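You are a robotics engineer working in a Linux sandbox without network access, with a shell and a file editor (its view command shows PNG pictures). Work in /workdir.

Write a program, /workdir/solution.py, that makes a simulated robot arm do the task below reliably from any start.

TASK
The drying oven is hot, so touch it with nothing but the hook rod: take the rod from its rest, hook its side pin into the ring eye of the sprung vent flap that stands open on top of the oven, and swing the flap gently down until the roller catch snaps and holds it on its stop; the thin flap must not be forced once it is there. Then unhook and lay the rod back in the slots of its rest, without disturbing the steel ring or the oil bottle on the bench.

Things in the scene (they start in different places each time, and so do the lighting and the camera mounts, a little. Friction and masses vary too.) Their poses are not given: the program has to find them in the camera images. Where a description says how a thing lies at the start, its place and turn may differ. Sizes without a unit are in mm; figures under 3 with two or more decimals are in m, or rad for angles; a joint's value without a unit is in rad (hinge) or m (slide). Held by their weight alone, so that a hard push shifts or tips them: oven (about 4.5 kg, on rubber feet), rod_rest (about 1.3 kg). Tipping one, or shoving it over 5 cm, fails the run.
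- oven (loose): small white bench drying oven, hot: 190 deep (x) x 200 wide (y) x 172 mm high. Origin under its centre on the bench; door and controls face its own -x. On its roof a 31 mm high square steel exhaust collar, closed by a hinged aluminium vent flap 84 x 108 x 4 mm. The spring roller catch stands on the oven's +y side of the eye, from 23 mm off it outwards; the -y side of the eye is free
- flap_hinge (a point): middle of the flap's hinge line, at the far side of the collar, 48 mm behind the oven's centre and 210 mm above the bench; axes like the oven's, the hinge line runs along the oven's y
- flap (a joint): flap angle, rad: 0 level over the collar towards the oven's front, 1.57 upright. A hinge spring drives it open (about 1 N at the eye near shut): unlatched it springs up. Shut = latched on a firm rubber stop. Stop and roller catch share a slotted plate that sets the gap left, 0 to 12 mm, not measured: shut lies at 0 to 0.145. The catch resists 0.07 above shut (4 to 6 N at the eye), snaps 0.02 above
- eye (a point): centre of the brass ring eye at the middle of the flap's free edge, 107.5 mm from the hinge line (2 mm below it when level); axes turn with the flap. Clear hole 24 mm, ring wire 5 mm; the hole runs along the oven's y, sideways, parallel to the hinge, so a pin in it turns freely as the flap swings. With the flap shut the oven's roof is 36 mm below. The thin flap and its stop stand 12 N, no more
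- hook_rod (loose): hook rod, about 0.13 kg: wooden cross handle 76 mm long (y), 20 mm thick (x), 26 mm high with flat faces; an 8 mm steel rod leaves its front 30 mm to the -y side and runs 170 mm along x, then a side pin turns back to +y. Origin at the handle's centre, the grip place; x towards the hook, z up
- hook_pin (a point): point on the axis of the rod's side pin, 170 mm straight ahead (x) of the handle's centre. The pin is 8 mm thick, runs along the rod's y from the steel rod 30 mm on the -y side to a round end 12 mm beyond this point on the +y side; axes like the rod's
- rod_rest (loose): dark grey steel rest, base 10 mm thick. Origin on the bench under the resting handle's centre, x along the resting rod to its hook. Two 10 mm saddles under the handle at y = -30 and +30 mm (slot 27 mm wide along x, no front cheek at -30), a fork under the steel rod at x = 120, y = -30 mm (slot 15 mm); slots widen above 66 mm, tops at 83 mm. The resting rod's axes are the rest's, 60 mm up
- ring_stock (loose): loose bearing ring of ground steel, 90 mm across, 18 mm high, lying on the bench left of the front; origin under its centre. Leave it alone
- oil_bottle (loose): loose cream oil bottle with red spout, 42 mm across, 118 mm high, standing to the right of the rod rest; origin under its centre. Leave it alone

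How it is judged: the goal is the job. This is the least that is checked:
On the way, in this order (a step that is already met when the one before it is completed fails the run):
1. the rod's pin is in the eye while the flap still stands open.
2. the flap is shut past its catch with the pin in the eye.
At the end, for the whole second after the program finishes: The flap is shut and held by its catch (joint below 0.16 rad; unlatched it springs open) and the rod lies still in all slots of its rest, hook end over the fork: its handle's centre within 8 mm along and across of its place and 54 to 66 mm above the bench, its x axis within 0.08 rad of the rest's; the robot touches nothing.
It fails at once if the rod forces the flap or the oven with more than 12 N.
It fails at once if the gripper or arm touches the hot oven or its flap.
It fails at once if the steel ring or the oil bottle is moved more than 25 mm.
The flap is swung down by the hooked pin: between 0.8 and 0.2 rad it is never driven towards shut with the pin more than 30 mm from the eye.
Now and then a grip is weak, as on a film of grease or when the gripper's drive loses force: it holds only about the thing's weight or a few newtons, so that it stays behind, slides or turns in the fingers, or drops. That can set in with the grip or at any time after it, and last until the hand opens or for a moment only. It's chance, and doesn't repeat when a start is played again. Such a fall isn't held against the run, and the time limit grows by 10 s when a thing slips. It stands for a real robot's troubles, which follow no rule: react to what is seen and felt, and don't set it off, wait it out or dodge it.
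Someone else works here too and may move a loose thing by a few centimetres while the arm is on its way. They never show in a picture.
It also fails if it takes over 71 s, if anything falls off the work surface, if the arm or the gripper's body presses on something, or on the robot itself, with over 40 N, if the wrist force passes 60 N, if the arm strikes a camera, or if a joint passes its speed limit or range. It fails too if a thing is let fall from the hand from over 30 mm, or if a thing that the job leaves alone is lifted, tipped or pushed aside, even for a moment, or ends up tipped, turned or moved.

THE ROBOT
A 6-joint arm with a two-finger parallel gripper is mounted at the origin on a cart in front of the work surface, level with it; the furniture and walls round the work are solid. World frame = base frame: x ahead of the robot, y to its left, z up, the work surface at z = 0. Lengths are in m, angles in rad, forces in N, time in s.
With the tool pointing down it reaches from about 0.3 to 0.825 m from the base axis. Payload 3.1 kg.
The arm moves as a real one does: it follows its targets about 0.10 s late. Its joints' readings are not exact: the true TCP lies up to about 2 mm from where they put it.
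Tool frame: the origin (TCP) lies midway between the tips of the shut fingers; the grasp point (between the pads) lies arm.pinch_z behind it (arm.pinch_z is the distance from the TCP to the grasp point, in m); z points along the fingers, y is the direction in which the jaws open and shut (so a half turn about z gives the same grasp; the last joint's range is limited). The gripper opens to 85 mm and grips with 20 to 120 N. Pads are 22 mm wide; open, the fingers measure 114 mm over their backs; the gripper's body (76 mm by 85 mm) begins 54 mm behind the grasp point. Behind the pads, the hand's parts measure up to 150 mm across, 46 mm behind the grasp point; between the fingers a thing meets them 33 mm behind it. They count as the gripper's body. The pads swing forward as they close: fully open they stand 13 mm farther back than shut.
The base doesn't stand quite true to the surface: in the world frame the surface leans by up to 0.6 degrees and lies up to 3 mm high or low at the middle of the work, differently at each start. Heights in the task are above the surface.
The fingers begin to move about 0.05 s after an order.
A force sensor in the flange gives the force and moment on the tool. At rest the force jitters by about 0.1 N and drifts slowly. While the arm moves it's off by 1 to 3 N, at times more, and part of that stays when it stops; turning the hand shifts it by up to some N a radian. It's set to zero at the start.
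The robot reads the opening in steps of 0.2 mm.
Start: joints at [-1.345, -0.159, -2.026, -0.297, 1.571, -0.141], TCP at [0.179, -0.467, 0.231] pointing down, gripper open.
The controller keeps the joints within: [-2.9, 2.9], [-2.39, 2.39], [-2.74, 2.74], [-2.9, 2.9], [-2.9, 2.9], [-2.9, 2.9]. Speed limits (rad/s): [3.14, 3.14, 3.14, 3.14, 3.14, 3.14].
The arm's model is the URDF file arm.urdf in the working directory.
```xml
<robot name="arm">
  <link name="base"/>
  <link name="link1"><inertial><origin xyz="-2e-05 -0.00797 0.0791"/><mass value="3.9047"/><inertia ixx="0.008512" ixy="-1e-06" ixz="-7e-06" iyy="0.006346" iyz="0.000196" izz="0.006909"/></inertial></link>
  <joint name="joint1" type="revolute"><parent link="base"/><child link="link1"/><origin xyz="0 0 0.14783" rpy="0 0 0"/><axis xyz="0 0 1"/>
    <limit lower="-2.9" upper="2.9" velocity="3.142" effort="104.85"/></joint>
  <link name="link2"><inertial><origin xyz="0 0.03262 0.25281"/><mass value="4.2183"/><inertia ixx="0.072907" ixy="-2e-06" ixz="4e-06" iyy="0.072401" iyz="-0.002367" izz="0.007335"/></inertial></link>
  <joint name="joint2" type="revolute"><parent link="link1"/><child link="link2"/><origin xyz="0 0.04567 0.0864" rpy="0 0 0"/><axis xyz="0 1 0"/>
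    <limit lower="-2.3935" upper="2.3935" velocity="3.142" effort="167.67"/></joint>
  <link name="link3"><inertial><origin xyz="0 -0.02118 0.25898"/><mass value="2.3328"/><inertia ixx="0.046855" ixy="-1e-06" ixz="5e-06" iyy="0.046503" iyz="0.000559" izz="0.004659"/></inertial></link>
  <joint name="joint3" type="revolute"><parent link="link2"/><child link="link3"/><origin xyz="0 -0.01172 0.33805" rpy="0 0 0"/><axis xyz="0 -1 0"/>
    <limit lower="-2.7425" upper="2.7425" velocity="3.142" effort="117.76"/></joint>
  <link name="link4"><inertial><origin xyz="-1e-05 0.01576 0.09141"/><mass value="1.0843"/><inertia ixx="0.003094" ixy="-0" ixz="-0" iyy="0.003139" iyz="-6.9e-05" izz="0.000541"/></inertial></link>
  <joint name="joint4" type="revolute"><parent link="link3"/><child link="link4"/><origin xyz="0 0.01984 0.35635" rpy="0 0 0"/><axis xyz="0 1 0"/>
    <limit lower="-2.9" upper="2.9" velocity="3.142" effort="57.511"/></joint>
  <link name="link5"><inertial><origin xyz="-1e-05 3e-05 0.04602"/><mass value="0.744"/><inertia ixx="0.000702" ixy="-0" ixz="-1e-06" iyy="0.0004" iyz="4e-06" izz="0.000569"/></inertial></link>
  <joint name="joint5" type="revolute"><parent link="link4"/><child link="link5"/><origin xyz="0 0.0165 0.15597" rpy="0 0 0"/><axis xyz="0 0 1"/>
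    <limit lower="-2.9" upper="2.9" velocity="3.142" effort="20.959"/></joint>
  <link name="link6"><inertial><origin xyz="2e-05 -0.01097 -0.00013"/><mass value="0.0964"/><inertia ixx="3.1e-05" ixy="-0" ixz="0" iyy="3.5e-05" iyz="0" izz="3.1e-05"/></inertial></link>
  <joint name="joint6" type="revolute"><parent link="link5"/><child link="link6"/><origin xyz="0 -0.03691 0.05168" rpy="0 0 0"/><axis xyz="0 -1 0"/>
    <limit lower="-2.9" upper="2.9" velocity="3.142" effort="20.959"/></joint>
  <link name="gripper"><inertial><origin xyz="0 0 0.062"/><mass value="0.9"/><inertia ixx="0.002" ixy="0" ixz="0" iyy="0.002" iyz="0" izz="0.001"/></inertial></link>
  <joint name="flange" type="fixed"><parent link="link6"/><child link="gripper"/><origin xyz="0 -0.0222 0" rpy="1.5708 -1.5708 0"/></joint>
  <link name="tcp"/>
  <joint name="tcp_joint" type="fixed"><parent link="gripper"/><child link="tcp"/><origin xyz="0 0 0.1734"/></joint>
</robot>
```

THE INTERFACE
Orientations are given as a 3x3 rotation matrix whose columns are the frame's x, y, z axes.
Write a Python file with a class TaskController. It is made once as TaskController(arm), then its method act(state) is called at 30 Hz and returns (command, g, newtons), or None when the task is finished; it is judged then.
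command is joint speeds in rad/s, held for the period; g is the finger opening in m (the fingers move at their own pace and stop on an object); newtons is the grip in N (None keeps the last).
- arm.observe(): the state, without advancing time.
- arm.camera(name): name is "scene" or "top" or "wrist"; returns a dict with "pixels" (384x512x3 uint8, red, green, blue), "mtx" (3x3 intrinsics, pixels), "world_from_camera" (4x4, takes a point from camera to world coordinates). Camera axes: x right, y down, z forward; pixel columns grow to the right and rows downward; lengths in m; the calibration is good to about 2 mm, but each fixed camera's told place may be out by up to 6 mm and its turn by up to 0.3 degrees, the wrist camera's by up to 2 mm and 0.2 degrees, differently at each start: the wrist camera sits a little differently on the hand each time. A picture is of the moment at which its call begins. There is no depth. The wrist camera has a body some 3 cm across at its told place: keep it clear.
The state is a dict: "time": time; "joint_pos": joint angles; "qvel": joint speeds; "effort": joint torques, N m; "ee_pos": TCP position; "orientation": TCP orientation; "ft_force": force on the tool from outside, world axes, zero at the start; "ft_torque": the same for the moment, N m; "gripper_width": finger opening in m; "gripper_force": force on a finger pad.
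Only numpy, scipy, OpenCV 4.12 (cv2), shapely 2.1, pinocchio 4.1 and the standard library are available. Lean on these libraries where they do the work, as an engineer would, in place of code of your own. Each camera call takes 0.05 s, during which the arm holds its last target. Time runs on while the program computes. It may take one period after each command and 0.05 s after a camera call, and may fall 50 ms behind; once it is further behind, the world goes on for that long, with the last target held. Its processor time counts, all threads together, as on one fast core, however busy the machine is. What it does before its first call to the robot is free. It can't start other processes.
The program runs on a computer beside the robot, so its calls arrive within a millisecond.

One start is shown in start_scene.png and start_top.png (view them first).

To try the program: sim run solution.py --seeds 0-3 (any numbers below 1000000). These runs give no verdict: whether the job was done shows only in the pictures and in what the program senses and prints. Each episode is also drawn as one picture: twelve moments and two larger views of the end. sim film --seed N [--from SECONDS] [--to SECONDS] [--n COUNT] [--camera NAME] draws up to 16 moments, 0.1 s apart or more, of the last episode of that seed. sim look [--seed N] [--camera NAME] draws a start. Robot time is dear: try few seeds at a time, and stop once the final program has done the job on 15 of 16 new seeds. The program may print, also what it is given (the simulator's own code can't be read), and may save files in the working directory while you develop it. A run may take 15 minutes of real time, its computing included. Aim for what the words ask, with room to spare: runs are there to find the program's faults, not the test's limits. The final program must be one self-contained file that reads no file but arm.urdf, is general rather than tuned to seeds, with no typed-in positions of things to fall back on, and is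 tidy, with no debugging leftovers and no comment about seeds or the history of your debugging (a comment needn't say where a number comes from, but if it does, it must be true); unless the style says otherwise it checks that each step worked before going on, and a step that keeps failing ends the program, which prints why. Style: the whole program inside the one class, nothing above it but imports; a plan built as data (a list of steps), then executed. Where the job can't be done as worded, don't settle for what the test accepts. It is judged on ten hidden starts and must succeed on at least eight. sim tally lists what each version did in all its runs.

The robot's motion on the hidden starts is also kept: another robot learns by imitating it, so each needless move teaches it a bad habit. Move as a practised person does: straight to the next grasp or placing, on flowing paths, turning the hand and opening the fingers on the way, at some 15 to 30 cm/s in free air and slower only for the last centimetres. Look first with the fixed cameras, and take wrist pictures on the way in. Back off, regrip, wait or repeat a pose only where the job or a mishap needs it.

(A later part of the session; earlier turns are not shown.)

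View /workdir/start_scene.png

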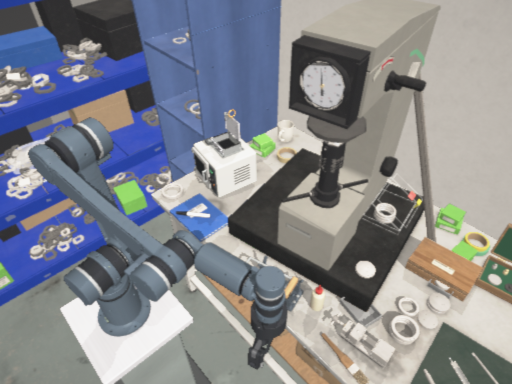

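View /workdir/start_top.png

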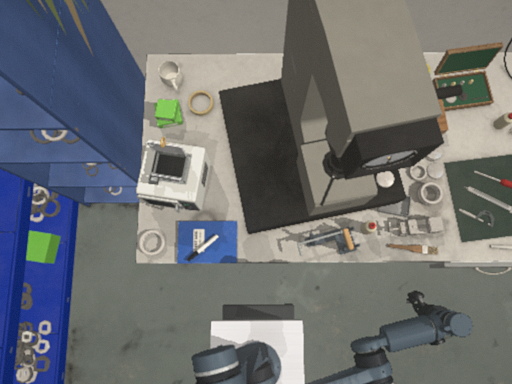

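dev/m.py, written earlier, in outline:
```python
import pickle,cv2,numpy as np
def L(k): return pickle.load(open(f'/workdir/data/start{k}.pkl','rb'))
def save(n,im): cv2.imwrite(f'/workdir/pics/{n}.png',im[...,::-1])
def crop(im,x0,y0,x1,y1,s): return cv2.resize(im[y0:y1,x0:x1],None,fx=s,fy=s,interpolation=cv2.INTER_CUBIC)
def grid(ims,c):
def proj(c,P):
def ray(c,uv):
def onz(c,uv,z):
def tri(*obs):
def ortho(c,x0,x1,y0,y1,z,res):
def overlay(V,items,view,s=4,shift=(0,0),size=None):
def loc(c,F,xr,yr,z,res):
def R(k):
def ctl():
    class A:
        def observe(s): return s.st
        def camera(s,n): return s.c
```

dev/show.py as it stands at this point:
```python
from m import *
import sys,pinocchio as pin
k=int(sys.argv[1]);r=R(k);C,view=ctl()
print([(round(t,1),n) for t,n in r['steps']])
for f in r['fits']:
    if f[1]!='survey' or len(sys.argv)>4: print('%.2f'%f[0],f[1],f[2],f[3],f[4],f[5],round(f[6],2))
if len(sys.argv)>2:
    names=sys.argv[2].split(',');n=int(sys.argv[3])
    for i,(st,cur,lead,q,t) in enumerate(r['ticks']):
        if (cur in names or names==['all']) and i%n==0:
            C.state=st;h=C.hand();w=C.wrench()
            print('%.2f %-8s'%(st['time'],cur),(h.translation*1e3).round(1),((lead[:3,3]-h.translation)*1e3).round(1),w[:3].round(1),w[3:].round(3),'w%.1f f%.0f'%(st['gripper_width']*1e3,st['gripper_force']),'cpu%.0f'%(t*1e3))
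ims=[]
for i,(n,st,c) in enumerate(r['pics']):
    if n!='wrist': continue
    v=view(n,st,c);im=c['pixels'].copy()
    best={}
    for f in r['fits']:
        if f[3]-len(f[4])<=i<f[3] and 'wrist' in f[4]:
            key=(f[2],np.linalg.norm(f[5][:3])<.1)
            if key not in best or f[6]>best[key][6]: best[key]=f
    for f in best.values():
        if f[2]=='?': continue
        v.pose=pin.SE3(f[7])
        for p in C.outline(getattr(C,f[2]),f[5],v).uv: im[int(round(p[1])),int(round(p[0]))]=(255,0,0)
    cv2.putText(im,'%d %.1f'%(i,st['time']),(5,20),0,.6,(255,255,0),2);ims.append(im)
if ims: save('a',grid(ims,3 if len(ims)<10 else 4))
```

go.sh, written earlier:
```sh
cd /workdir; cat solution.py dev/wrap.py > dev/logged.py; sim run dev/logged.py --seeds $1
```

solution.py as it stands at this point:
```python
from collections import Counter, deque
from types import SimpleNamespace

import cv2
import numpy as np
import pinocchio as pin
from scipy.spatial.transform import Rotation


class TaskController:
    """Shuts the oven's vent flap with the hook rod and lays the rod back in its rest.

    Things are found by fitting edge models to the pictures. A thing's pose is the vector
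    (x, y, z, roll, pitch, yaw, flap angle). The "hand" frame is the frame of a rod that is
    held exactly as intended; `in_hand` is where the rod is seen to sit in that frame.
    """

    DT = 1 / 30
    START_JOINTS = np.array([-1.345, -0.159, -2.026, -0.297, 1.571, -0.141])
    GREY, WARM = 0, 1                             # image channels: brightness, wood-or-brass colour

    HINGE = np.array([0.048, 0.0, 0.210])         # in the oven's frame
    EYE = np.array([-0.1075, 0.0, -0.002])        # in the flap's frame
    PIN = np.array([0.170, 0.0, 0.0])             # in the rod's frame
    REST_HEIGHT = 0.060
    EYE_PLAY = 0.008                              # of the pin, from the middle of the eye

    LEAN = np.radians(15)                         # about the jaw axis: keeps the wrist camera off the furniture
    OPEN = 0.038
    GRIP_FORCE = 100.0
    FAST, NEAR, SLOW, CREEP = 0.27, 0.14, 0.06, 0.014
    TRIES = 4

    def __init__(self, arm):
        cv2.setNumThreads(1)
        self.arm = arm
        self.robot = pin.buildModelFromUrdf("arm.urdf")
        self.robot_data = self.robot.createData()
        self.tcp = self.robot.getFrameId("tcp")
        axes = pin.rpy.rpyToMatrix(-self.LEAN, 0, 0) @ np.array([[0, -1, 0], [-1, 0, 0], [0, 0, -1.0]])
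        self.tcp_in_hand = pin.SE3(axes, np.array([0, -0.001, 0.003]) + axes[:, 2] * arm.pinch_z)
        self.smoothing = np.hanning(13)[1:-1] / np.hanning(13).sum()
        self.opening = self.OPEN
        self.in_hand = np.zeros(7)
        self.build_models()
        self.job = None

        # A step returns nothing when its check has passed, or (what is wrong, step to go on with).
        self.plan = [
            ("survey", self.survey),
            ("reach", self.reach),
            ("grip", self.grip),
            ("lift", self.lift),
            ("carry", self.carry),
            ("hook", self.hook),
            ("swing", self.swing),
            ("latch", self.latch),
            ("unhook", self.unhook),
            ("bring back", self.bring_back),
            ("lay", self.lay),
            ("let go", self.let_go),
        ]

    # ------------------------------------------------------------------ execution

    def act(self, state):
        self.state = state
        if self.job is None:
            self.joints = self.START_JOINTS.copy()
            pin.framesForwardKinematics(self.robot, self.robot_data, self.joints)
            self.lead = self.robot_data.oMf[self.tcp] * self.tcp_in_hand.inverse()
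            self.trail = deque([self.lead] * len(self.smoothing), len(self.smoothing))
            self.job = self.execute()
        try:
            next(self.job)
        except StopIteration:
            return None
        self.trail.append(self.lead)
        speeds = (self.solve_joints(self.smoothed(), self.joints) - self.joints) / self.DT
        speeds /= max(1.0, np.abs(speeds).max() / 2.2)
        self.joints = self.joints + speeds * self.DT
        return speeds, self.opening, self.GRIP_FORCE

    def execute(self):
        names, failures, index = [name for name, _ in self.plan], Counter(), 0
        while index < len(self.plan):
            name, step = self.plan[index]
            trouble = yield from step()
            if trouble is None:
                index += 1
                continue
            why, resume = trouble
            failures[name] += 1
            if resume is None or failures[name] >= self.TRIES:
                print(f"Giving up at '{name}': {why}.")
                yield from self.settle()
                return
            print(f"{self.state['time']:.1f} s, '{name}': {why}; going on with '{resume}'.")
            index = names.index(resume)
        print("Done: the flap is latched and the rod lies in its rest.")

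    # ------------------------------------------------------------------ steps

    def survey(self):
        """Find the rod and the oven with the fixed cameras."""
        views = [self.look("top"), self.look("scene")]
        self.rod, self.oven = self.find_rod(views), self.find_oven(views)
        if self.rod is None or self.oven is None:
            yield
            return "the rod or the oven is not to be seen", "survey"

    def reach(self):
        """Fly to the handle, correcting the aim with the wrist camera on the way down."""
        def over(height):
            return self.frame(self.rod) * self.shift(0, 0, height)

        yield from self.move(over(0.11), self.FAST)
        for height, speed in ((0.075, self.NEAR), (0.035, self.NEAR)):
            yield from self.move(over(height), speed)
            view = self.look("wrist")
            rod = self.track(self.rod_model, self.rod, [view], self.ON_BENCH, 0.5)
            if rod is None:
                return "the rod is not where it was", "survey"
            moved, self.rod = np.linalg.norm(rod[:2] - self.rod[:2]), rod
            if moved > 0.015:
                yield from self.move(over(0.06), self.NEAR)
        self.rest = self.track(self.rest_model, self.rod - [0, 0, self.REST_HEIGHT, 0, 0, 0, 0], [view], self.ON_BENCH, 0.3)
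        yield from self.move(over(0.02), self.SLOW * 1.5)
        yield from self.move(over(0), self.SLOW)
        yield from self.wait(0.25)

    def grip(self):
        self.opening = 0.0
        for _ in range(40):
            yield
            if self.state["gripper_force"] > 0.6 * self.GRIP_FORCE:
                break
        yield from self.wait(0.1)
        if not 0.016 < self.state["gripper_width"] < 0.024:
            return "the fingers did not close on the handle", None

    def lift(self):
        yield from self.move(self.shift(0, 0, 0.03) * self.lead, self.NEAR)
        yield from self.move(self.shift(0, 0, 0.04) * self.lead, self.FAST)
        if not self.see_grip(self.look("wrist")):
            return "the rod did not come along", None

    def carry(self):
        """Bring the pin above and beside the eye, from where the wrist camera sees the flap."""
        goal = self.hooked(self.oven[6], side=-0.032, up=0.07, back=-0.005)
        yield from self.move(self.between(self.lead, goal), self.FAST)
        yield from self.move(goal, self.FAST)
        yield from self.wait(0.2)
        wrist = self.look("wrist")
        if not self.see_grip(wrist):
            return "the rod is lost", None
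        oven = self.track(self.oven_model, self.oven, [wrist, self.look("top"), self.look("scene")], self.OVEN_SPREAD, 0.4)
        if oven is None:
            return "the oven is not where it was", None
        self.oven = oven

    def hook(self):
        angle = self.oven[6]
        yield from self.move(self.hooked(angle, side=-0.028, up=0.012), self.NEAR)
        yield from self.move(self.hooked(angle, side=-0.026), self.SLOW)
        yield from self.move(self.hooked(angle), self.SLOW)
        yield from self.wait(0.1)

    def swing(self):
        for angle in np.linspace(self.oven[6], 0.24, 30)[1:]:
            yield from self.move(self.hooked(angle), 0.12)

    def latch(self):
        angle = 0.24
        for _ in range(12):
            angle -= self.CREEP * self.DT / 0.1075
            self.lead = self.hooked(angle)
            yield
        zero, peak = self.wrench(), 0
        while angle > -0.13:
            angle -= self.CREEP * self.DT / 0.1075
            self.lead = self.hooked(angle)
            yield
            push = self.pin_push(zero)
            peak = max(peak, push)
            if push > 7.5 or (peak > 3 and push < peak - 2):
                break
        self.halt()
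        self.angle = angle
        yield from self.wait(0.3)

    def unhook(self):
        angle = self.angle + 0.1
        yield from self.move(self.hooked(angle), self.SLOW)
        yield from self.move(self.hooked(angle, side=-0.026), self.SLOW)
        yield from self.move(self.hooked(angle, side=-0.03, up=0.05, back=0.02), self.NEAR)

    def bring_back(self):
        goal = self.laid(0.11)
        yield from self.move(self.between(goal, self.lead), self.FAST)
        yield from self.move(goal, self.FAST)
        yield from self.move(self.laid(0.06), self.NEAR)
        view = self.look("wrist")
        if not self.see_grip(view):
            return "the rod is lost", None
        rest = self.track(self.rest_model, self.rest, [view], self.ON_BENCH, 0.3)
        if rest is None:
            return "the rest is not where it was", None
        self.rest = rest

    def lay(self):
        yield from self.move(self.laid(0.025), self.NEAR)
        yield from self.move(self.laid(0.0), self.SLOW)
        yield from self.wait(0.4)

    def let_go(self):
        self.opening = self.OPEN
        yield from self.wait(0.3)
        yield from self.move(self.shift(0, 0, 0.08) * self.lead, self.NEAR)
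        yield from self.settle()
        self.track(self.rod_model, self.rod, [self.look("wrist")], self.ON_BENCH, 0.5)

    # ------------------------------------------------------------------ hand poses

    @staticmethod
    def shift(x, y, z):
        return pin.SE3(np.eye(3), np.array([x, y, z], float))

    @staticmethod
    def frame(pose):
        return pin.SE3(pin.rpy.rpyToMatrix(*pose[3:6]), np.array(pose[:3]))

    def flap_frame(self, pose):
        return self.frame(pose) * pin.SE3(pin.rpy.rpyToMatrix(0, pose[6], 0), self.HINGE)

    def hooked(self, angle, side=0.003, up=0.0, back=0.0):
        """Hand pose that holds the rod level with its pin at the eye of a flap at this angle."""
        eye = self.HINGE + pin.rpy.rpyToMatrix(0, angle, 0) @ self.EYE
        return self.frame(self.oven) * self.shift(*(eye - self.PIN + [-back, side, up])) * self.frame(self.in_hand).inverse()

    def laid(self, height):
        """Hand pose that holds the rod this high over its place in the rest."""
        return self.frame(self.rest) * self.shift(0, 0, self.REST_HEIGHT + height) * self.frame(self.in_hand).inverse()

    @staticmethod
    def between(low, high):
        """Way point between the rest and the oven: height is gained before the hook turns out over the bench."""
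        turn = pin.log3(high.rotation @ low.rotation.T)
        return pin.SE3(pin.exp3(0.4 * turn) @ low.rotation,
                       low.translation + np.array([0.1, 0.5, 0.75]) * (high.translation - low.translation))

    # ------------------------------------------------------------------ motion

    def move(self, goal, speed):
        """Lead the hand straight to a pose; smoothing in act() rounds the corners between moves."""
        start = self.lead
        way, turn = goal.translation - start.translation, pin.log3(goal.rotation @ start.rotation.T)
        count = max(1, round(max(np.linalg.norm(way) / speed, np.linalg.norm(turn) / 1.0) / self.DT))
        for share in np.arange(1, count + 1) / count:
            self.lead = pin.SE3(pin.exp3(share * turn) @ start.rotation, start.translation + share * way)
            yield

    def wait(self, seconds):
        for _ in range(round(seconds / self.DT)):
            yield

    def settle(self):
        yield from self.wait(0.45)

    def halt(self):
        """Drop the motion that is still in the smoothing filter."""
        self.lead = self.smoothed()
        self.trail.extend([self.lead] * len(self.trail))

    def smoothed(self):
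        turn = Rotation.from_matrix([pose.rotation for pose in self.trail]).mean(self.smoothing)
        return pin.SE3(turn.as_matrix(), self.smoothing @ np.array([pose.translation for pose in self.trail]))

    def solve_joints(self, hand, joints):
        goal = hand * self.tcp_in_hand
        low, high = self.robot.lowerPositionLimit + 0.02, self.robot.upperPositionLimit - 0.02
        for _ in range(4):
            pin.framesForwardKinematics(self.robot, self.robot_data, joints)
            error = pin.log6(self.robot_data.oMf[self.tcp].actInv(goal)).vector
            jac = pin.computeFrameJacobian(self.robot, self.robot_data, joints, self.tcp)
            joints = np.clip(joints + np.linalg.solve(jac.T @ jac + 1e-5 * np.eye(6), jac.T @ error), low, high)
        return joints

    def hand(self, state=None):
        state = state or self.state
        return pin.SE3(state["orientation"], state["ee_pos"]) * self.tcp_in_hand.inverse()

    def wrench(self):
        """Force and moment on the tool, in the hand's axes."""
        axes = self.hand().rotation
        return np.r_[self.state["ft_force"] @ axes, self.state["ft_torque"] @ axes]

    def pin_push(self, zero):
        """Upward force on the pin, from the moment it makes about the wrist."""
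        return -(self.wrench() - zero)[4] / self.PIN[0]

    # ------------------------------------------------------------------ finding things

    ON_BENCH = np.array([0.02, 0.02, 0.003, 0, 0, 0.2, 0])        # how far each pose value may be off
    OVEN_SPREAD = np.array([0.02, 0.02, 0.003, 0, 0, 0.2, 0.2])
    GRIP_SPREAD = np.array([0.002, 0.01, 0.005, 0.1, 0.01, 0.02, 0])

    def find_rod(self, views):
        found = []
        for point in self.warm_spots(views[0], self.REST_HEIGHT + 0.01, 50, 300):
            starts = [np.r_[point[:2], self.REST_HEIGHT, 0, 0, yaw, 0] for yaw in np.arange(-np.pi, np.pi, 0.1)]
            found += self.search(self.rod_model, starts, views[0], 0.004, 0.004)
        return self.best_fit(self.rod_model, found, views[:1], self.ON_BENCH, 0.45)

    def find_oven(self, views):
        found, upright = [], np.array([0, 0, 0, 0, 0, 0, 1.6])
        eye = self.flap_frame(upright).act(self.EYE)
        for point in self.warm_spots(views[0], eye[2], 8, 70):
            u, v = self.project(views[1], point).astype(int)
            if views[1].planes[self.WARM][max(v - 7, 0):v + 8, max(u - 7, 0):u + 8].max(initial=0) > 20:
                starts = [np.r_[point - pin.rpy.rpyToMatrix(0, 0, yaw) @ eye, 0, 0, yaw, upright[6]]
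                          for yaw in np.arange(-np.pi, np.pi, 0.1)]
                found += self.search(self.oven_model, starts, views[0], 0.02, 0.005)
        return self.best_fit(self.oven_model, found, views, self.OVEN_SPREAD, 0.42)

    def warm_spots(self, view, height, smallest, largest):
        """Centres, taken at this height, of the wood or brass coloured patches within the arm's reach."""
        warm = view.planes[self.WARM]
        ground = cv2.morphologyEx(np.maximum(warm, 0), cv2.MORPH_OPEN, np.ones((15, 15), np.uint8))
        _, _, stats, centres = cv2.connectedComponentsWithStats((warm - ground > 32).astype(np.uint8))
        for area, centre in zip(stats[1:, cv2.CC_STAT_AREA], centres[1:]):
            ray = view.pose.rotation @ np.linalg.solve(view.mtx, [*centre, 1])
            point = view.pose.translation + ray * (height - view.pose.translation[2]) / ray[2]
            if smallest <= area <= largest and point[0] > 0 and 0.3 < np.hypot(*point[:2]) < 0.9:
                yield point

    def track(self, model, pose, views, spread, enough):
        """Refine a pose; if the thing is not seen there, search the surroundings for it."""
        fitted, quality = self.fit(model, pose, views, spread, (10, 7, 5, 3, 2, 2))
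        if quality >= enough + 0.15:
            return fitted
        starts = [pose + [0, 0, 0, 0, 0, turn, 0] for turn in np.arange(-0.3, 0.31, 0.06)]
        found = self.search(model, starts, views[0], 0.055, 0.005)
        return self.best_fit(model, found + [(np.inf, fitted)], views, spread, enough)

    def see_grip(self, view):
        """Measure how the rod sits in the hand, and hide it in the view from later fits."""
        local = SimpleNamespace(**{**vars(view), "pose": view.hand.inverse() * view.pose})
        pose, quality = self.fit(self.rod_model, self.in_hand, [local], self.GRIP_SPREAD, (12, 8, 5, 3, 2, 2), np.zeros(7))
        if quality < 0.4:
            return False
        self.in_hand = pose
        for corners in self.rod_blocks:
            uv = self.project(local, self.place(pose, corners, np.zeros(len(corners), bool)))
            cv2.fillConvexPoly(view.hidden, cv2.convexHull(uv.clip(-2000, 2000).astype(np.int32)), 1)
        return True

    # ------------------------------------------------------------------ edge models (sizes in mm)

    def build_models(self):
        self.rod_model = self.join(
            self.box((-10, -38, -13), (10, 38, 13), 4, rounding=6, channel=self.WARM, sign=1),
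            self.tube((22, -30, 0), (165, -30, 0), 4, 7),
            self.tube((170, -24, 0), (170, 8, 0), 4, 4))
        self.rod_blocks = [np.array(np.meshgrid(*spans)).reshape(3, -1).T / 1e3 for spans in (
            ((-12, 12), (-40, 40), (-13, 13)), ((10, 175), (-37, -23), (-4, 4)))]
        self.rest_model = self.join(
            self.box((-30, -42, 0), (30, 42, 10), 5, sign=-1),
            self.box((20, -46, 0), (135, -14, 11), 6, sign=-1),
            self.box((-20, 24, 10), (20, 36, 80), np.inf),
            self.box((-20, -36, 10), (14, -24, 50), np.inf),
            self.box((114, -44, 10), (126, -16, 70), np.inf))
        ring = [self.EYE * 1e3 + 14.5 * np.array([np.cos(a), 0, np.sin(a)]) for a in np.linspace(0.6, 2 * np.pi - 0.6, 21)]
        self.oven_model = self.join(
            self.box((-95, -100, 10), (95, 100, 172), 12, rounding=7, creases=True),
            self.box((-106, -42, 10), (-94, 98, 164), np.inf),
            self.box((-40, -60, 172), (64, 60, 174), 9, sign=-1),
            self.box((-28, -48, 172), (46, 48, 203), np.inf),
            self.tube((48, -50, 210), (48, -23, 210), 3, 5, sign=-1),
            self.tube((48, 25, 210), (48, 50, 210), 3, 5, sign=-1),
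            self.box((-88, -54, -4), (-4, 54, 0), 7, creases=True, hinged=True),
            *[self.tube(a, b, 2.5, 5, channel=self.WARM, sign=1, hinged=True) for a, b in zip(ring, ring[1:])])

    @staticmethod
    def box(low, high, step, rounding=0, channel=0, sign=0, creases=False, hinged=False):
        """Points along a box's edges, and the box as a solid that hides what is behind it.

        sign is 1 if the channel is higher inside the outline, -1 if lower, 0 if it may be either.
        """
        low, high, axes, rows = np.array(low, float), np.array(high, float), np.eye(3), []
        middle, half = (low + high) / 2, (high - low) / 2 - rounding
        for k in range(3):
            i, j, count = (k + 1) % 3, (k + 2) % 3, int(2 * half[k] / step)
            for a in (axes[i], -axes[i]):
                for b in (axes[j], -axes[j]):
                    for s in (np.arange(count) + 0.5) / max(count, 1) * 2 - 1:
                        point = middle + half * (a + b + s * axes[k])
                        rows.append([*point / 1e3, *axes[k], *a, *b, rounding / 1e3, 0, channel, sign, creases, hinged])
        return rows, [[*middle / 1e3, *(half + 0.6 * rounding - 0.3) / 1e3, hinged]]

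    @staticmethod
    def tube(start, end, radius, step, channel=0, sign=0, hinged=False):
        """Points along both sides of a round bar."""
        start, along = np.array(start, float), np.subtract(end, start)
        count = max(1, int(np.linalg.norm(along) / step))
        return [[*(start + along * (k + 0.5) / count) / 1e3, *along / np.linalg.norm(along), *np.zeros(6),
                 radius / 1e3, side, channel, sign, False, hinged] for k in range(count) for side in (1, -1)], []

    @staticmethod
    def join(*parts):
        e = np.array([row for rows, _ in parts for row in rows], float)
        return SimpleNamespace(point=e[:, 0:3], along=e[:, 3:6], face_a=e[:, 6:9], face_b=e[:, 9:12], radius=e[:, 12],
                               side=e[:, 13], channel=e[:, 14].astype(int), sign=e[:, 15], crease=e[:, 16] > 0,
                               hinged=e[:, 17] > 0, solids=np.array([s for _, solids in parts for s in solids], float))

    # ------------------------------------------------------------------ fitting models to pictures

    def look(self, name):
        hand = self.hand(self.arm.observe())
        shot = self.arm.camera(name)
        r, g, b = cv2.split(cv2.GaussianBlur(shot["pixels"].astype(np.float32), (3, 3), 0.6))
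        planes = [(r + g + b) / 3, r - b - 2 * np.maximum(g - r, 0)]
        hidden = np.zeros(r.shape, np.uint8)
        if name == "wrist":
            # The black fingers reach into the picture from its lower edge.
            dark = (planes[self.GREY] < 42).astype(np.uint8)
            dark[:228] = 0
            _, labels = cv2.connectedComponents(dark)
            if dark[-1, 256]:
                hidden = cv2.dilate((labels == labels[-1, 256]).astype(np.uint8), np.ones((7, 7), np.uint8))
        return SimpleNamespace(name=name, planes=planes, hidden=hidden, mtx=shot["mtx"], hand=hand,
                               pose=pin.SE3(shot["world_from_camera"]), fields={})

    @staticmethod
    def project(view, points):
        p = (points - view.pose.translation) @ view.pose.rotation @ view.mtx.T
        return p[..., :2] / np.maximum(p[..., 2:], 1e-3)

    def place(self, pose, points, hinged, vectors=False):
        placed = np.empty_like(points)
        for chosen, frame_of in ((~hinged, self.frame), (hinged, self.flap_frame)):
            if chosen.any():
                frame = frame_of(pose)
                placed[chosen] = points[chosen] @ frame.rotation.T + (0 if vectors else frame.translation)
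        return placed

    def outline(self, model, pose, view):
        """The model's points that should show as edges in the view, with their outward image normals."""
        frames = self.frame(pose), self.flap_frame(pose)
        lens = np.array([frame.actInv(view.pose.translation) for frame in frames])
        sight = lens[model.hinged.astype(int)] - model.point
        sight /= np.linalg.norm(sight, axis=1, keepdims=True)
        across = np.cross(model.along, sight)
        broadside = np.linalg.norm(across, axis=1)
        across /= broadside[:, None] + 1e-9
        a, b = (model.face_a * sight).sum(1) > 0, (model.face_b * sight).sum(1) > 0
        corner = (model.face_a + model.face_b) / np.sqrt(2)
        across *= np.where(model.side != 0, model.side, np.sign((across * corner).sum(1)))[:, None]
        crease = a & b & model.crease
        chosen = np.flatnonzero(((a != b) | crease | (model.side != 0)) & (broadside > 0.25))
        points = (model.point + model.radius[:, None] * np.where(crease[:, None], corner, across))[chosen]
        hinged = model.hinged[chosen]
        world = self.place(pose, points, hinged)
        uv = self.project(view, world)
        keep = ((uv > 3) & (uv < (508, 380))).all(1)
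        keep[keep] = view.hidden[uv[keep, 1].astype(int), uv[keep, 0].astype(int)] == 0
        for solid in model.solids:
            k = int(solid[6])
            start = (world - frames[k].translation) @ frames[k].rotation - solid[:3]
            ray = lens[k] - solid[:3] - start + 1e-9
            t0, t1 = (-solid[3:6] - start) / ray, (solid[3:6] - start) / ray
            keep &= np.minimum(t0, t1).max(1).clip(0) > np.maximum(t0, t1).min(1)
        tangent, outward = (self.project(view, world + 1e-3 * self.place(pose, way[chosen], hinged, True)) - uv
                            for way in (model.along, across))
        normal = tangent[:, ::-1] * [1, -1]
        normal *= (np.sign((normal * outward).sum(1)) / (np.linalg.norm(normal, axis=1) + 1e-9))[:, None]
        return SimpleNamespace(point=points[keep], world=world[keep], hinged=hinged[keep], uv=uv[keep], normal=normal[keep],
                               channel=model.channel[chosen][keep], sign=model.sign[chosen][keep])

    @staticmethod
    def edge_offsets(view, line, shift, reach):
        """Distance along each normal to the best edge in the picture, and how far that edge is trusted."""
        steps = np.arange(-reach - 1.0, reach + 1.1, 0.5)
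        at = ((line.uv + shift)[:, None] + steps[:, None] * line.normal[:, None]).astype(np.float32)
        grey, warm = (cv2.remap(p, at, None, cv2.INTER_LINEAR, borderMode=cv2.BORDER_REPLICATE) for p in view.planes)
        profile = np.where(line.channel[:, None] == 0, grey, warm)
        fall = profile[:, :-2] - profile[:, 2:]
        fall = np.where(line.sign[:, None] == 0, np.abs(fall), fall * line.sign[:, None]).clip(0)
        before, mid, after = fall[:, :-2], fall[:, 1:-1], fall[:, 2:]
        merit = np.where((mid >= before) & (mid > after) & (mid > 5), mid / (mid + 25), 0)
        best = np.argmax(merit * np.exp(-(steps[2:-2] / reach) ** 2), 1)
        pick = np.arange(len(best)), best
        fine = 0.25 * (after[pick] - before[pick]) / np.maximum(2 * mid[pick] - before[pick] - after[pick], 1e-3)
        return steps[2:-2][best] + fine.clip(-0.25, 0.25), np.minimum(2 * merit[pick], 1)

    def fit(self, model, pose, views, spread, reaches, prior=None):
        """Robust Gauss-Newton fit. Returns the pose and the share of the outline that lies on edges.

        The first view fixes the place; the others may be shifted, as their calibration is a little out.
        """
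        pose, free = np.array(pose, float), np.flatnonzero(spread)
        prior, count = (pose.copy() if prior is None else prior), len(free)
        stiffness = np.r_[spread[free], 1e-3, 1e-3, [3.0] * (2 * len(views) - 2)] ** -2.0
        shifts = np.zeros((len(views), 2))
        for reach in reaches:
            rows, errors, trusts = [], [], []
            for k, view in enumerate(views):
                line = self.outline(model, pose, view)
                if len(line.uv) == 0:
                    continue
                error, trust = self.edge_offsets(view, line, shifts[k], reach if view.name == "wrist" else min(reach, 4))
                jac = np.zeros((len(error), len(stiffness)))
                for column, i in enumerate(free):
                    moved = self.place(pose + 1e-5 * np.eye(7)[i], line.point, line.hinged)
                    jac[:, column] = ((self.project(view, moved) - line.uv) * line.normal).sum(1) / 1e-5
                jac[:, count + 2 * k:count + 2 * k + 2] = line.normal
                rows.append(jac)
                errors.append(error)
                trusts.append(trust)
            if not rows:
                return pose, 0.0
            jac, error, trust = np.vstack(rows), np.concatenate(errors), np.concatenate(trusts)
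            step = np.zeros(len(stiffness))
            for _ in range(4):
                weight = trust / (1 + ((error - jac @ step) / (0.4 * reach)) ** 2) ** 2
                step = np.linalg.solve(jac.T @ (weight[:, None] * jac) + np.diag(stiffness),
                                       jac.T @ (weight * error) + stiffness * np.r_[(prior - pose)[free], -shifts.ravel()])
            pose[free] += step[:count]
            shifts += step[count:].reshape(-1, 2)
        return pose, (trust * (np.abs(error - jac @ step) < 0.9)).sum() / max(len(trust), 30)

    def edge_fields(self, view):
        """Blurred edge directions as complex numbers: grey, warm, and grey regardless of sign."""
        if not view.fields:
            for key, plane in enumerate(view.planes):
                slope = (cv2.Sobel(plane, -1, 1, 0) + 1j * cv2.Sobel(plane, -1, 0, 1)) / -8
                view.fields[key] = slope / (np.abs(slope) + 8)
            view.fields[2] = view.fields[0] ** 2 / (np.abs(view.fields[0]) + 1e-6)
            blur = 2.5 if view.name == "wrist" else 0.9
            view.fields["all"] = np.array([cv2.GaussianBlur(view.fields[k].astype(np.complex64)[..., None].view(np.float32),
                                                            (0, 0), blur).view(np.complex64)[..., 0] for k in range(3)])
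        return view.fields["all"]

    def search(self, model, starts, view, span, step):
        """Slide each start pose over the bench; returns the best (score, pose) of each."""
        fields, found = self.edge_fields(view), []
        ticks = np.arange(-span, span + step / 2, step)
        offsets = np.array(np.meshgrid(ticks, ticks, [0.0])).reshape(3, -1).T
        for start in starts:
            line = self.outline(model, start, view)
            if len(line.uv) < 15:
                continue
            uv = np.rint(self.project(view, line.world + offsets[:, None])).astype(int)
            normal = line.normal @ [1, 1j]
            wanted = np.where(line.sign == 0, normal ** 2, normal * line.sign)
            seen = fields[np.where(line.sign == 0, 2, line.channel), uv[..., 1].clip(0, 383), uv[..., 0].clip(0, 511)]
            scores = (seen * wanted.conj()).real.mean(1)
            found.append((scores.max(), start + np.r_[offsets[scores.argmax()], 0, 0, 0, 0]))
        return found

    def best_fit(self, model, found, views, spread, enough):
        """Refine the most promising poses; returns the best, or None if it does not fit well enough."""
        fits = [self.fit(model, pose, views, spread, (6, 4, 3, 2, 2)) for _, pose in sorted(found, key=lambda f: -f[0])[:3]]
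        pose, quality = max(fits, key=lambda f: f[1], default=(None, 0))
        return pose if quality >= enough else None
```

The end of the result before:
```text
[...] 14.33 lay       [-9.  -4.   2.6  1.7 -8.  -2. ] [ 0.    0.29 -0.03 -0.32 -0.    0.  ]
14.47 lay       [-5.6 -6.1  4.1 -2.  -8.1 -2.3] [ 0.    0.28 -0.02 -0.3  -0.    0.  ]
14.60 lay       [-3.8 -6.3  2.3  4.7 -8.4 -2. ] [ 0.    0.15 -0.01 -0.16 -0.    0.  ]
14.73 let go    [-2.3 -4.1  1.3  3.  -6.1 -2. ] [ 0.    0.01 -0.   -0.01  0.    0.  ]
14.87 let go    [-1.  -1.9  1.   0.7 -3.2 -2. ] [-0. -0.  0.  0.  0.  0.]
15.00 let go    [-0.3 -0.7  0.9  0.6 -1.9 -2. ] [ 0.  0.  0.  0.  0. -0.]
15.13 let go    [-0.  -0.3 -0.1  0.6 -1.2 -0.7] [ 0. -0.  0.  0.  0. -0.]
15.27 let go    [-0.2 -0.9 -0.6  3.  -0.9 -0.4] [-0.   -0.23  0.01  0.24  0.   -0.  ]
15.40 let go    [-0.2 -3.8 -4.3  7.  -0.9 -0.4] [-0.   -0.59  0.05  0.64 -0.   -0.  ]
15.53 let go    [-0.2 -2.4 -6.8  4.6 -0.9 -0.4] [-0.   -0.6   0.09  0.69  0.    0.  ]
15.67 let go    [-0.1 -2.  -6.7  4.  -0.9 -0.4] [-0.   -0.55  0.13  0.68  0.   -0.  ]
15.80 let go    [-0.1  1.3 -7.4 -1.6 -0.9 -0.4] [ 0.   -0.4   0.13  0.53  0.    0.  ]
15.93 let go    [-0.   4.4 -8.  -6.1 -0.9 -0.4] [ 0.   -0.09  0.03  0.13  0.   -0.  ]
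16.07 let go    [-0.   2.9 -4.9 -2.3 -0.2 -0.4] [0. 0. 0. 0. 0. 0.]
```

```bash
cd /workdir/dev; cat > t8.py <<'E'
from m import *
from scipy.signal import lfilter
r=R(0);T=np.array([t[0]['time'] for t in r['ticks']]);Q=np.array([t[3] for t in r['ticks']]);M=np.array([t[0]['joint_pos'] for t in r['ticks']])
# target timeline: ramp over the period before next tick
tt=np.c_[T[1:]-1/30,T[1:]].ravel();qq=np.stack([np.vstack([Q[:1],Q[:-2]]),Q[:-1]],1).reshape(-1,6)
g=np.arange(0,T[-1],.002);G=np.array([np.interp(g,tt,qq[:,j]) for j in range(6)]).T
for d,tau in ((.085,0.001),(.07,.015),(.06,.025),(.05,.035),(.04,.045),(.03,.055),(.02,.065),(.04,.05),(.05,.045)):
    a=np.exp(-.002/tau);F=lfilter([1-a],[1,-a],G-G[0],axis=0)+G[0]
    D=np.array([np.interp(T-d,g,F[:,j]) for j in range(6)]).T
    print(d,tau,(M-D).std(0)*1e3)
C,view=ctl()
for i in (3,9,8):
  v=view(*r['pics'][i])
  x,q=C.fit(C.rest_model,np.array([.4148,-.1916,.004,0,0,1.85,0]),[v],np.array([.02,.02,0,0,0,.2,0]),(4,3,2,2));print(x,q)
  l=C.outline(C.rest_model,x,v);e,t=C.edge_offsets(v,l,0,4)
  for ax,val in ((0,-30),(0,30),(0,135),(1,-42),(1,42),(1,-46),(1,-14)):
    m=(abs(l.point[:,ax]*1e3-val)<.1)&(t>.5)
    if m.any(): print(ax,val,m.sum(),np.median(e[m]).round(2),set(l.point[m,2]))
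E
python3 t8.py
```

```text
0.085 0.001 [5.4129 4.9956 6.6685 4.7729 5.1167 3.0622]
0.07 0.015 [5.7102 5.2462 7.0005 5.0475 5.2265 3.7798]
0.06 0.025 [5.731  5.2106 6.9947 4.9457 5.2036 3.7143]
0.05 0.035 [5.7689 5.202  6.9948 4.8579 5.1655 3.6325]
0.04 0.045 [5.8272 5.2317 7.0155 4.814  5.12   3.593 ]
0.03 0.055 [5.9103 5.31   7.0656 4.8336 5.0699 3.6352]
0.02 0.065 [6.0249 5.4512 7.1518 4.9356 5.0143 3.7958]
0.04 0.05 [4.8715 4.1078 5.7419 3.1998 4.6507 1.5858]
0.05 0.045 [4.2245 3.4316 4.6417 2.2146 4.3487 4.5892]
[ 0.4148 -0.191   0.004   0.      0.      1.8542  0.    ] 0.6025153309265233
0 -30 14 1.06 {np.float64(0.01)}
0 30 10 0.29 {np.float64(0.01)}
0 135 1 -0.36 {np.float64(0.0055)}
1 -42 10 0.17 {np.float64(0.0)}
1 42 3 2.27 {np.float64(0.01)}
1 -46 20 0.1 {np.float64(0.0), np.float64(0.0055)}
1 -14 16 1.42 {np.float64(0.011)}
[ 0.4157 -0.1911  0.004   0.      0.      1.8631  0.    ] 0.4983056456283703
0 -30 10 1.58 {np.float64(0.01)}
0 30 10 0.01 {np.float64(0.01)}
1 -42 10 0.29 {np.float64(0.01)}
1 42 1 1.17 {np.float64(0.01)}
1 -46 19 -0.09 {np.float64(0.011)}
1 -14 16 2.01 {np.float64(0.011)}
[ 0.4151 -0.192   0.004   0.      0.      1.8519  0.    ] 0.5486011605350535
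0 -30 11 0.04 {np.float64(0.01)}
0 30 5 1.25 {np.float64(0.01)}
1 -42 10 0.29 {np.float64(0.01)}
1 -46 19 -0.14 {np.float64(0.011)}
1 -14 1 -0.03 {np.float64(0.011)}
```

```bash
cd /workdir; python3 - <<'E'
s=open('solution.py').read()
a=s.index('    # ------------------------------------------------------------------ execution'); b=s.index('    # ------------------------------------------------------------------ hand poses')
s=s[:a]+'''    # ------------------------------------------------------------------ execution

    class Trouble(Exception):
        """A failed check. Its arguments: what is wrong, and the step to go on with (None: stop)."""

    def act(self, state):
        self.state = state
        if self.job is None:
            self.job = self.execute()
        try:
            next(self.job)
        except StopIteration:
            return None
        return self.joint_speeds(), self.opening, self.GRIP_FORCE

    def execute(self):
        names, failures, index = [name for name, _ in self.plan], Counter(), 0
        while index < len(self.plan):
            name, step = self.plan[index]
            try:
                yield from step()
                index += 1
            except self.Trouble as trouble:
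                why, resume = trouble.args
                failures[name] += 1
                if resume is None or failures[name] >= self.TRIES:
                    print(f"Giving up at '{name}': {why}.")
                    self.holding = False
                    yield from self.wait(1.5)
                    self.look("top"), self.look("scene"), self.look("wrist")
                    return
                print(f"{self.state['time']:.1f} s, '{name}': {why}; going on with '{resume}'.")
                index = names.index(resume)
        print("Done: the flap is latched and the rod lies in its rest.")

    # ------------------------------------------------------------------ steps

    def survey(self):
        """Find the rod and the oven with the fixed cameras."""
        views = [self.look("top"), self.look("scene")]
        self.rod, self.oven = self.find_rod(views), self.find_oven(views)
        if self.rod is None or self.oven is None:
            yield
            raise self.Trouble("the rod or the oven is not to be seen", "survey")

    def reach(self):
        """Fly to the handle, correcting the aim with the wrist camera on the way down."""
        def over(height):
            return self.frame(self.rod) * self.shift(0, 0, height)

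        yield from self.move(over(0.11), self.FAST)
        for height in (0.075, 0.035):
            yield from self.move(over(height), self.NEAR)
            view = self.look("wrist")
            rod = self.track(self.rod_model, self.rod, [view], self.ON_BENCH, 0.5)
            if rod is None:
                raise self.Trouble("the rod is not where it was", "survey")
            moved, self.rod = np.linalg.norm(rod[:2] - self.rod[:2]), rod
            if moved > 0.015:
                yield from self.move(over(0.06), self.NEAR)
        self.rest = self.track(self.rest_model, self.rod - [0, 0, self.REST_HEIGHT, 0, 0, 0, 0], [view], self.LEVEL, 0.3)
        yield from self.move(over(0.02), self.SLOW * 1.5)
        yield from self.move(over(0), self.SLOW)
        yield from self.wait(0.3)

    def grip(self):
        self.opening = 0.0
        yield from self.wait(0.35)
        if not 0.015 < self.state["gripper_width"] < 0.024:
            raise self.Trouble("the fingers did not close on the handle", None)
        self.holding = True

    def lift(self):
        yield from self.move(self.shift(0, 0, 0.025) * self.lead, 0.1)
        yield from self.move(self.shift(0, 0, 0.06) * self.lead, self.NEAR)
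        self.see_grip(self.look("wrist"))

    def carry(self):
        """Bring the pin above and beside the eye, from where the wrist camera sees the flap."""
        goal = self.hooked(self.oven[6], side=-0.032, up=0.07, back=-0.005)
        yield from self.move(self.between(self.lead, goal), self.FAST)
        yield from self.move(goal, self.FAST)
        yield from self.wait(0.2)
        wrist = self.look("wrist")
        self.see_grip(wrist)
        oven = self.track(self.oven_model, self.oven, [wrist, self.look("top"), self.look("scene")], self.OVEN_SPREAD, 0.4)
        if oven is None:
            raise self.Trouble("the oven is not where it was", None)
        self.oven = oven

    def hook(self):
        angle = self.oven[6]
        yield from self.move(self.hooked(angle, side=-0.028, up=0.012), self.NEAR)
        yield from self.move(self.hooked(angle, side=-0.026), self.SLOW)
        yield from self.wait(0.1)
        yield from self.move(self.hooked(angle), 0.045)
        yield from self.wait(0.1)

    def swing(self):
        for angle in np.linspace(self.oven[6], 0.25, 38)[1:]:
            yield from self.move(self.hooked(angle), 0.12)

    def latch(self):
        angle, step = 0.25, self.DT / 0.1075
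        pushes = []
        for _ in range(15):
            angle -= self.CREEP * step
            self.lead = self.hooked(angle)
            yield from self.tick()
            pushes.append(self.wrench()[2])
        zero, peak, push = np.median(pushes[-5:]), 0, 0
        angle += 6 * self.CREEP * step
        while angle > -0.14:
            angle -= step * np.interp(peak, (1, 3, 6), (self.CREEP, 0.01, 0.005))
            self.jump(self.hooked(angle))
            yield from self.tick()
            push = self.wrench()[2] - zero
            peak = max(peak, push)
            if push > 7.0 or (peak > 2.5 and push < peak - 1.8):
                break
        self.angle = angle
        self.jump(self.hooked(angle + 0.01))
        yield from self.wait(0.1)

    def unhook(self):
        angle = self.angle + 0.085
        yield from self.move(self.hooked(angle), self.SLOW)
        yield from self.wait(0.2)
        yield from self.move(self.hooked(angle, side=-0.026), self.SLOW)
        yield from self.move(self.hooked(angle, side=-0.03, up=0.05, back=0.02), self.NEAR)
        self.look("scene")

    def bring_back(self):
        goal = self.laid(0.11)
        yield from self.move(self.between(goal, self.lead), self.FAST)
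        yield from self.move(goal, self.FAST)
        yield from self.move(self.laid(0.06), self.NEAR)
        view = self.look("wrist")
        self.see_grip(view)
        rest = self.track(self.rest_model, self.rest, [view], self.LEVEL, 0.3)
        if rest is None:
            raise self.Trouble("the rest is not where it was", None)
        self.rest = rest

    def lay(self):
        yield from self.move(self.laid(0.03), 0.1)
        yield from self.move(self.laid(0.0), 0.045)
        yield from self.wait(0.35)

    def let_go(self):
        self.opening, self.holding = self.OPEN, False
        yield from self.wait(0.2)
        yield from self.move(self.shift(0, 0, 0.07) * self.lead, self.NEAR)
        yield from self.wait(0.35)
        self.track(self.rod_model, self.rod, [self.look("wrist")], self.ON_BENCH, 0.5)

'''+s[b:]
s=s.replace('''* turn) @ start.rotation, start.translation + share * way)
            yield
''','''* turn) @ start.rotation, start.translation + share * way)
            yield from self.tick()
''')
a=s.index('    def wait(self'); b=s.index('    def smoothed')
s=s[:a]+'''    def wait(self, seconds):
        for _ in range(round(seconds / self.DT)):
            yield from self.tick()

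    def tick(self):
        yield
        if self.holding and self.state["gripper_width"] < 0.012:
            raise self.Trouble("the rod has slipped out of the fingers", None)

    def jump(self, pose):
        """Set the target directly, dropping the motion that is still in the smoothing filter."""
        self.lead = pose
        self.trail.extend([pose] * len(self.trail))

    def joint_speeds(self):
        """Follow the smoothed lead; a slow trim takes out what the joints lag beyond their usual delay."""
        now = self.arm.observe()["time"]
        times, targets = (np.array(column) for column in zip(*self.history))
        expected = np.array([np.interp(self.state["time"] - self.LAG, times, column) for column in targets.T])
        self.trim = np.clip(self.trim + 3.0 * self.DT * (expected - self.state["joint_pos"]), -0.012, 0.012)
        self.trail.append(self.lead)
        change = self.solve_joints(self.smoothed(), targets[-1]) - targets[-1]
        target = targets[-1] + change / max(1.0, np.abs(change).max() / (2.2 * self.DT))
        self.history.extend([(now, targets[-1]), (now + self.DT - 1e-6, target)])
        speeds, self.joints = (target + self.trim - self.joints) / self.DT, target + self.trim
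        return speeds

'''+s[b:]
s=s.replace('''        self.job = None
''','''        self.job = None
        self.holding = False
        self.joints, self.trim = self.START_JOINTS.copy(), np.zeros(6)
        self.history = deque([(-1.0, self.joints)], 16)
        pin.framesForwardKinematics(self.robot, self.robot_data, self.joints)
        self.lead = self.robot_data.oMf[self.tcp] * self.tcp_in_hand.inverse()
        self.trail = deque([self.lead] * len(self.smoothing), len(self.smoothing))
''')
s=s.replace("    DT = 1 / 30\n","    DT = 1 / 30\n    LAG = 0.093\n").replace("0.06, 0.014","0.06, 0.018")
s=s.replace("    OVEN_SPREAD =","    LEVEL = np.array([0.02, 0.02, 0, 0, 0, 0.2, 0])\n    OVEN_SPREAD =")
s=s.replace("0.005, 0.1, 0.01","0.005, 0.04, 0.01")
s=s.replace("""            return False
        self.in_hand = pose""","""            raise self.Trouble("the rod is not seen in the hand", None)
        self.in_hand = pose""").replace("np.int32)), 1)\n        return True\n","np.int32)), 1)\n")
s=s.replace("(-30, -42, 0), (30, 42, 10)","(-30.6, -42.4, 0), (30.6, 42.4, 10)").replace("(20, -46, 0), (135, -14, 11)","(20, -46.5, 0), (135, -13.2, 11)")
open('solution.py','w').write(s)
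E
bash dev/go.sh 1-6; cd dev; for k in 1 2 3 4 5 6; do python3 show.py $k; done
```

```text
seed 1: ran (18.39 s, 0.31 s of it while the program computed)
  peaks (forces smoothed over 0.04 s; joint_speed as a share of its limit): {'wrist_N': 3.93, 'joint_speed': 0.54}
  printed:
    /workdir/data/run4.pkl
    Done: the flap is latched and the rod lies in its rest.
seed 2: ran (18.88 s, 0.2 s of it while the program computed)
  peaks (forces smoothed over 0.04 s; joint_speed as a share of its limit): {'wrist_N': 3.96, 'joint_speed': 0.54}
  printed:
    /workdir/data/run2.pkl
    Done: the flap is latched and the rod lies in its rest.
seed 3: ran (6.91 s, 0.16 s of it while the program computed)
  peaks (forces smoothed over 0.04 s; joint_speed as a share of its limit): {'wrist_N': 3.25, 'joint_speed': 0.21}
  printed:
    /workdir/data/run1.pkl
    Giving up at 'lift': the rod has slipped out of the fingers.
seed 4: ran (18.91 s, 0.19 s of it while the program computed)
  peaks (forces smoothed over 0.04 s; joint_speed as a share of its limit): {'wrist_N': 5.09, 'joint_speed': 0.54}
  printed:
    /workdir/data/run3.pkl
    Done: the flap is latched and the rod lies in its rest.
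seed 5: ran (19.32 s, 0.23 s of it while the program computed)
  peaks (forces smoothed over 0.04 s; joint_speed as a share of its limit): {'wrist_N': 3.76, 'joint_speed': 0.56}
  printed:
    /workdir/data/run5.pkl
    Done: the flap is latched and the rod lies in its rest.
seed 6: ran (18.82 s, 0.24 s of it while the program computed)
  peaks (forces smoothed over 0.04 s; joint_speed as a share of its limit): {'wrist_N': 47.46, 'joint_speed': 0.56}
  printed:
    /workdir/data/run6.pkl
    Done: the flap is latched and the rod lies in its rest.
seed 1 drawn, picture: /workdir/pics/film_25_1.png
seed 2 drawn, picture: /workdir/pics/film_25_2.png
seed 3 drawn, picture: /workdir/pics/film_25_3.png
seed 4 drawn, picture: /workdir/pics/film_25_4.png
seed 5 drawn, picture: /workdir/pics/film_25_5.png
seed 6 drawn, picture: /workdir/pics/film_25_6.png
6 run
[(0.0, 'survey'), (0.0, 'reach'), (3.0, 'grip'), (3.4, 'lift')]
1.82 reach rod_model 3 ['wrist'] [ 0.4101 -0.3318  0.0572  0.      0.      1.695   0.    ] 0.88
2.17 reach rod_model 4 ['wrist'] [ 0.41   -0.3319  0.0571  0.      0.      1.6946  0.    ] 0.82
2.17 reach rest_model 4 ['wrist'] [ 0.4108 -0.3316 -0.0029  0.      0.      1.6963  0.    ] 0.75
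[(0.0, 'survey'), (0.0, 'reach'), (3.2, 'grip'), (3.5, 'lift'), (4.2, 'carry'), (6.8, 'hook'), (8.4, 'swing'), (9.7, 'latch'), (11.3, 'unhook'), (12.5, 'bring back'), (15.2, 'lay'), (16.5, 'let go')]
1.97 reach rod_model 3 ['wrist'] [ 0.4249 -0.292   0.0577  0.      0.      1.7847  0.    ] 0.59
1.97 reach rod_model 3 ['wrist'] [ 0.4244 -0.2921  0.0574  0.      0.      1.7932  0.    ] 0.83
1.97 reach rod_model 3 ['wrist'] [ 0.4242 -0.2923  0.0629  0.      0.      1.7896  0.    ] 0.77
1.97 reach rod_model 3 ['wrist'] [ 0.4153 -0.2941  0.0583  0.      0.      1.7471  0.    ] 0.46
2.32 reach rod_model 4 ['wrist'] [ 0.424  -0.2925  0.0573  0.      0.      1.7933  0.    ] 0.8
2.32 reach rest_model 4 ['wrist'] [ 0.4243 -0.2923 -0.0027  0.      0.      1.7925  0.    ] 0.77
4.20 lift rod_model 5 ['wrist'] [-0.0005 -0.     -0.0002 -0.0135 -0.0003 -0.0066  0.    ] 0.79
6.82 carry rod_model 6 ['wrist'] [-0.0007 -0.0006 -0.0008  0.0103 -0.0006 -0.0018  0.    ] 0.88
6.82 carry oven_model 8 ['wrist', 'top', 'scene'] [ 0.6324  0.2508 -0.0013  0.      0.     -0.1561  1.6594] 0.61
15.15 bring back rod_model 10 ['wrist'] [-0.0005 -0.0004 -0.0003  0.0051 -0.001  -0.0038  0.    ] 0.78
15.15 bring back rest_model 10 ['wrist'] [ 0.4257 -0.2953 -0.0027  0.      0.      1.7964  0.    ] 0.79
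17.53 let go rod_model 11 ['wrist'] [ 0.4252 -0.2958  0.0582  0.      0.      1.7958  0.    ] 0.81
[(0.0, 'survey'), (0.0, 'reach'), (3.2, 'grip'), (3.5, 'lift'), (4.2, 'carry'), (6.7, 'hook'), (8.3, 'swing'), (9.5, 'latch'), (11.5, 'unhook'), (12.7, 'bring back'), (15.2, 'lay'), (16.5, 'let go')]
1.99 reach rod_model 3 ['wrist'] [ 0.4054 -0.3092  0.0632  0.      0.      1.7755  0.    ] 0.69
2.31 reach rod_model 4 ['wrist'] [ 0.4051 -0.3093  0.0631  0.      0.      1.7753  0.    ] 0.74
2.31 reach rest_model 4 ['wrist'] [ 0.4132 -0.3075  0.0031  0.      0.      1.7785  0.    ] 0.83
4.16 lift rod_model 5 ['wrist'] [-0.0006 -0.0017  0.0007 -0.0028  0.0002  0.0072  0.    ] 0.56
6.67 carry rod_model 6 ['wrist'] [-0.0005 -0.0008  0.0006 -0.0037  0.0004  0.0003  0.    ] 0.53
6.67 carry oven_model 8 ['wrist', 'top', 'scene'] [ 0.6362  0.2255  0.0009  0.      0.     -0.0423  1.668 ] 0.61
15.18 bring back rod_model 10 ['wrist'] [-0.0006 -0.0017  0.0004  0.0018  0.0003  0.0076  0.    ] 0.56
15.18 bring back rest_model 10 ['wrist'] [ 0.4136 -0.3077  0.0031  0.      0.      1.7787  0.    ] 0.76
17.56 let go rod_model 11 ['wrist'] [ 0.4014 -0.3078  0.063   0.      0.      1.7736  0.    ] 0.37
17.56 let go rod_model 11 ['wrist'] [ 0.401  -0.3079  0.063   0.      0.      1.7706  0.    ] 0.38
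17.56 let go rod_model 11 ['wrist'] [ 0.4219 -0.3036  0.063   0.      0.      1.7741  0.    ] 0.79
17.56 let go rod_model 11 ['wrist'] [ 0.4206 -0.3039  0.0632  0.      0.      1.7678  0.    ] 0.76
[(0.0, 'survey'), (0.0, 'reach'), (3.2, 'grip'), (3.5, 'lift'), (4.2, 'carry'), (6.6, 'hook'), (8.2, 'swing'), (9.4, 'latch'), (11.1, 'unhook'), (12.3, 'bring back'), (14.7, 'lay'), (16.0, 'let go')]
2.01 reach rod_model 3 ['wrist'] [ 0.4274 -0.2639  0.0615  0.      0.      1.6788  0.    ] 0.92
2.33 reach rod_model 4 ['wrist'] [ 0.4273 -0.2641  0.0616  0.      0.      1.6771  0.    ] 0.79
2.33 reach rest_model 4 ['wrist'] [ 0.4276 -0.2637  0.0016  0.      0.      1.6865  0.    ] 0.84
4.21 lift rod_model 5 ['wrist'] [ 0.0011 -0.0014 -0.0021  0.0161  0.0004  0.0016  0.    ] 0.91
6.59 carry rod_model 6 ['wrist'] [ 0.0011 -0.0014 -0.0016  0.0069 -0.0002 -0.0027  0.    ] 0.79
6.59 carry oven_model 8 ['wrist', 'top', 'scene'] [ 0.6403  0.2305 -0.0063  0.      0.     -0.0581  1.5795] 0.61
14.66 bring back rod_model 10 ['wrist'] [ 0.001  -0.0013 -0.0018  0.0073 -0.0012  0.0011  0.    ] 0.76
14.66 bring back rest_model 10 ['wrist'] [ 0.4282 -0.2641  0.0016  0.      0.      1.6898  0.    ] 0.81
17.04 let go rod_model 11 ['wrist'] [ 0.4291 -0.2619  0.0615  0.      0.      1.6949  0.    ] 0.94
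[(0.0, 'survey'), (0.0, 'reach'), (3.3, 'grip'), (3.6, 'lift'), (4.3, 'carry'), (7.0, 'hook'), (8.6, 'swing'), (9.9, 'latch'), (11.8, 'unhook'), (13.0, 'bring back'), (15.6, 'lay'), (16.9, 'let go')]
2.10 reach rod_model 3 ['wrist'] [ 0.4257 -0.3187  0.0582  0.      0.      1.8506  0.    ] 0.79
2.45 reach rod_model 4 ['wrist'] [ 0.4253 -0.3188  0.0581  0.      0.      1.8463  0.    ] 0.8
2.45 reach rest_model 4 ['wrist'] [ 0.4262 -0.3177 -0.0019  0.      0.      1.8507  0.    ] 0.77
4.33 lift rod_model 5 ['wrist'] [-0.0009 -0.0014 -0.0028  0.0197  0.0013  0.0005  0.    ] 0.86
6.98 carry rod_model 6 ['wrist'] [-0.0009 -0.0013 -0.0013  0.0039 -0.0007 -0.0059  0.    ] 0.87
6.98 carry oven_model 8 ['wrist', 'top', 'scene'] [ 0.641   0.3065 -0.0013  0.      0.      0.0888  1.4914] 0.63
15.58 bring back rod_model 10 ['wrist'] [-0.0009 -0.0012 -0.0021  0.0065 -0.     -0.0009  0.    ] 0.86
15.58 bring back rest_model 10 ['wrist'] [ 0.4273 -0.3176 -0.0019  0.      0.      1.8598  0.    ] 0.88
17.97 let go rod_model 11 ['wrist'] [ 0.4289 -0.3164  0.0578  0.      0.      1.8686  0.    ] 0.79
[(0.0, 'survey'), (0.0, 'reach'), (3.1, 'grip'), (3.5, 'lift'), (4.2, 'carry'), (6.7, 'hook'), (8.3, 'swing'), (9.5, 'latch'), (11.4, 'unhook'), (12.6, 'bring back'), (15.1, 'lay'), (16.4, 'let go')]
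1.91 reach rod_model 3 ['wrist'] [ 0.4224 -0.3043  0.0513  0.      0.      1.7019  0.    ] 0.75
2.33 reach rod_model 4 ['wrist'] [ 0.4215 -0.3053  0.0531  0.      0.      1.6942  0.    ] 0.73
2.33 reach rest_model 4 ['wrist'] [ 0.4233 -0.3024 -0.0069  0.      0.      1.7077  0.    ] 0.53
4.17 lift rod_model 5 ['wrist'] [-0.001  -0.003   0.011  -0.0152  0.003   0.0006  0.    ] 0.92
6.69 carry rod_model 6 ['wrist'] [-0.0008 -0.003   0.0096  0.0049  0.004   0.0005  0.    ] 0.92
6.69 carry oven_model 8 ['wrist', 'top', 'scene'] [ 0.6463  0.2534  0.0009  0.      0.     -0.0349  1.8057] 0.61
15.06 bring back rod_model 10 ['wrist'] [-0.001  -0.0031  0.0112 -0.0144  0.0024  0.0013  0.    ] 0.9
15.06 bring back rest_model 10 ['wrist'] [ 0.4237 -0.3057 -0.0069  0.      0.      1.7033  0.    ] 0.82
17.48 let go rod_model 11 ['wrist'] [ 0.4167 -0.3016  0.0531  0.      0.      1.6866  0.    ] 0.29
17.48 let go rod_model 11 ['wrist'] [ 0.4166 -0.3016  0.0531  0.      0.      1.686   0.    ] 0.29
17.48 let go rod_model 11 ['wrist'] [ 0.4198 -0.3018  0.0532  0.      0.      1.7565  0.    ] 0.7
17.48 let go rod_model 11 ['wrist'] [ 0.4199 -0.3018  0.0531  0.      0.      1.7574  0.    ] 0.7
```

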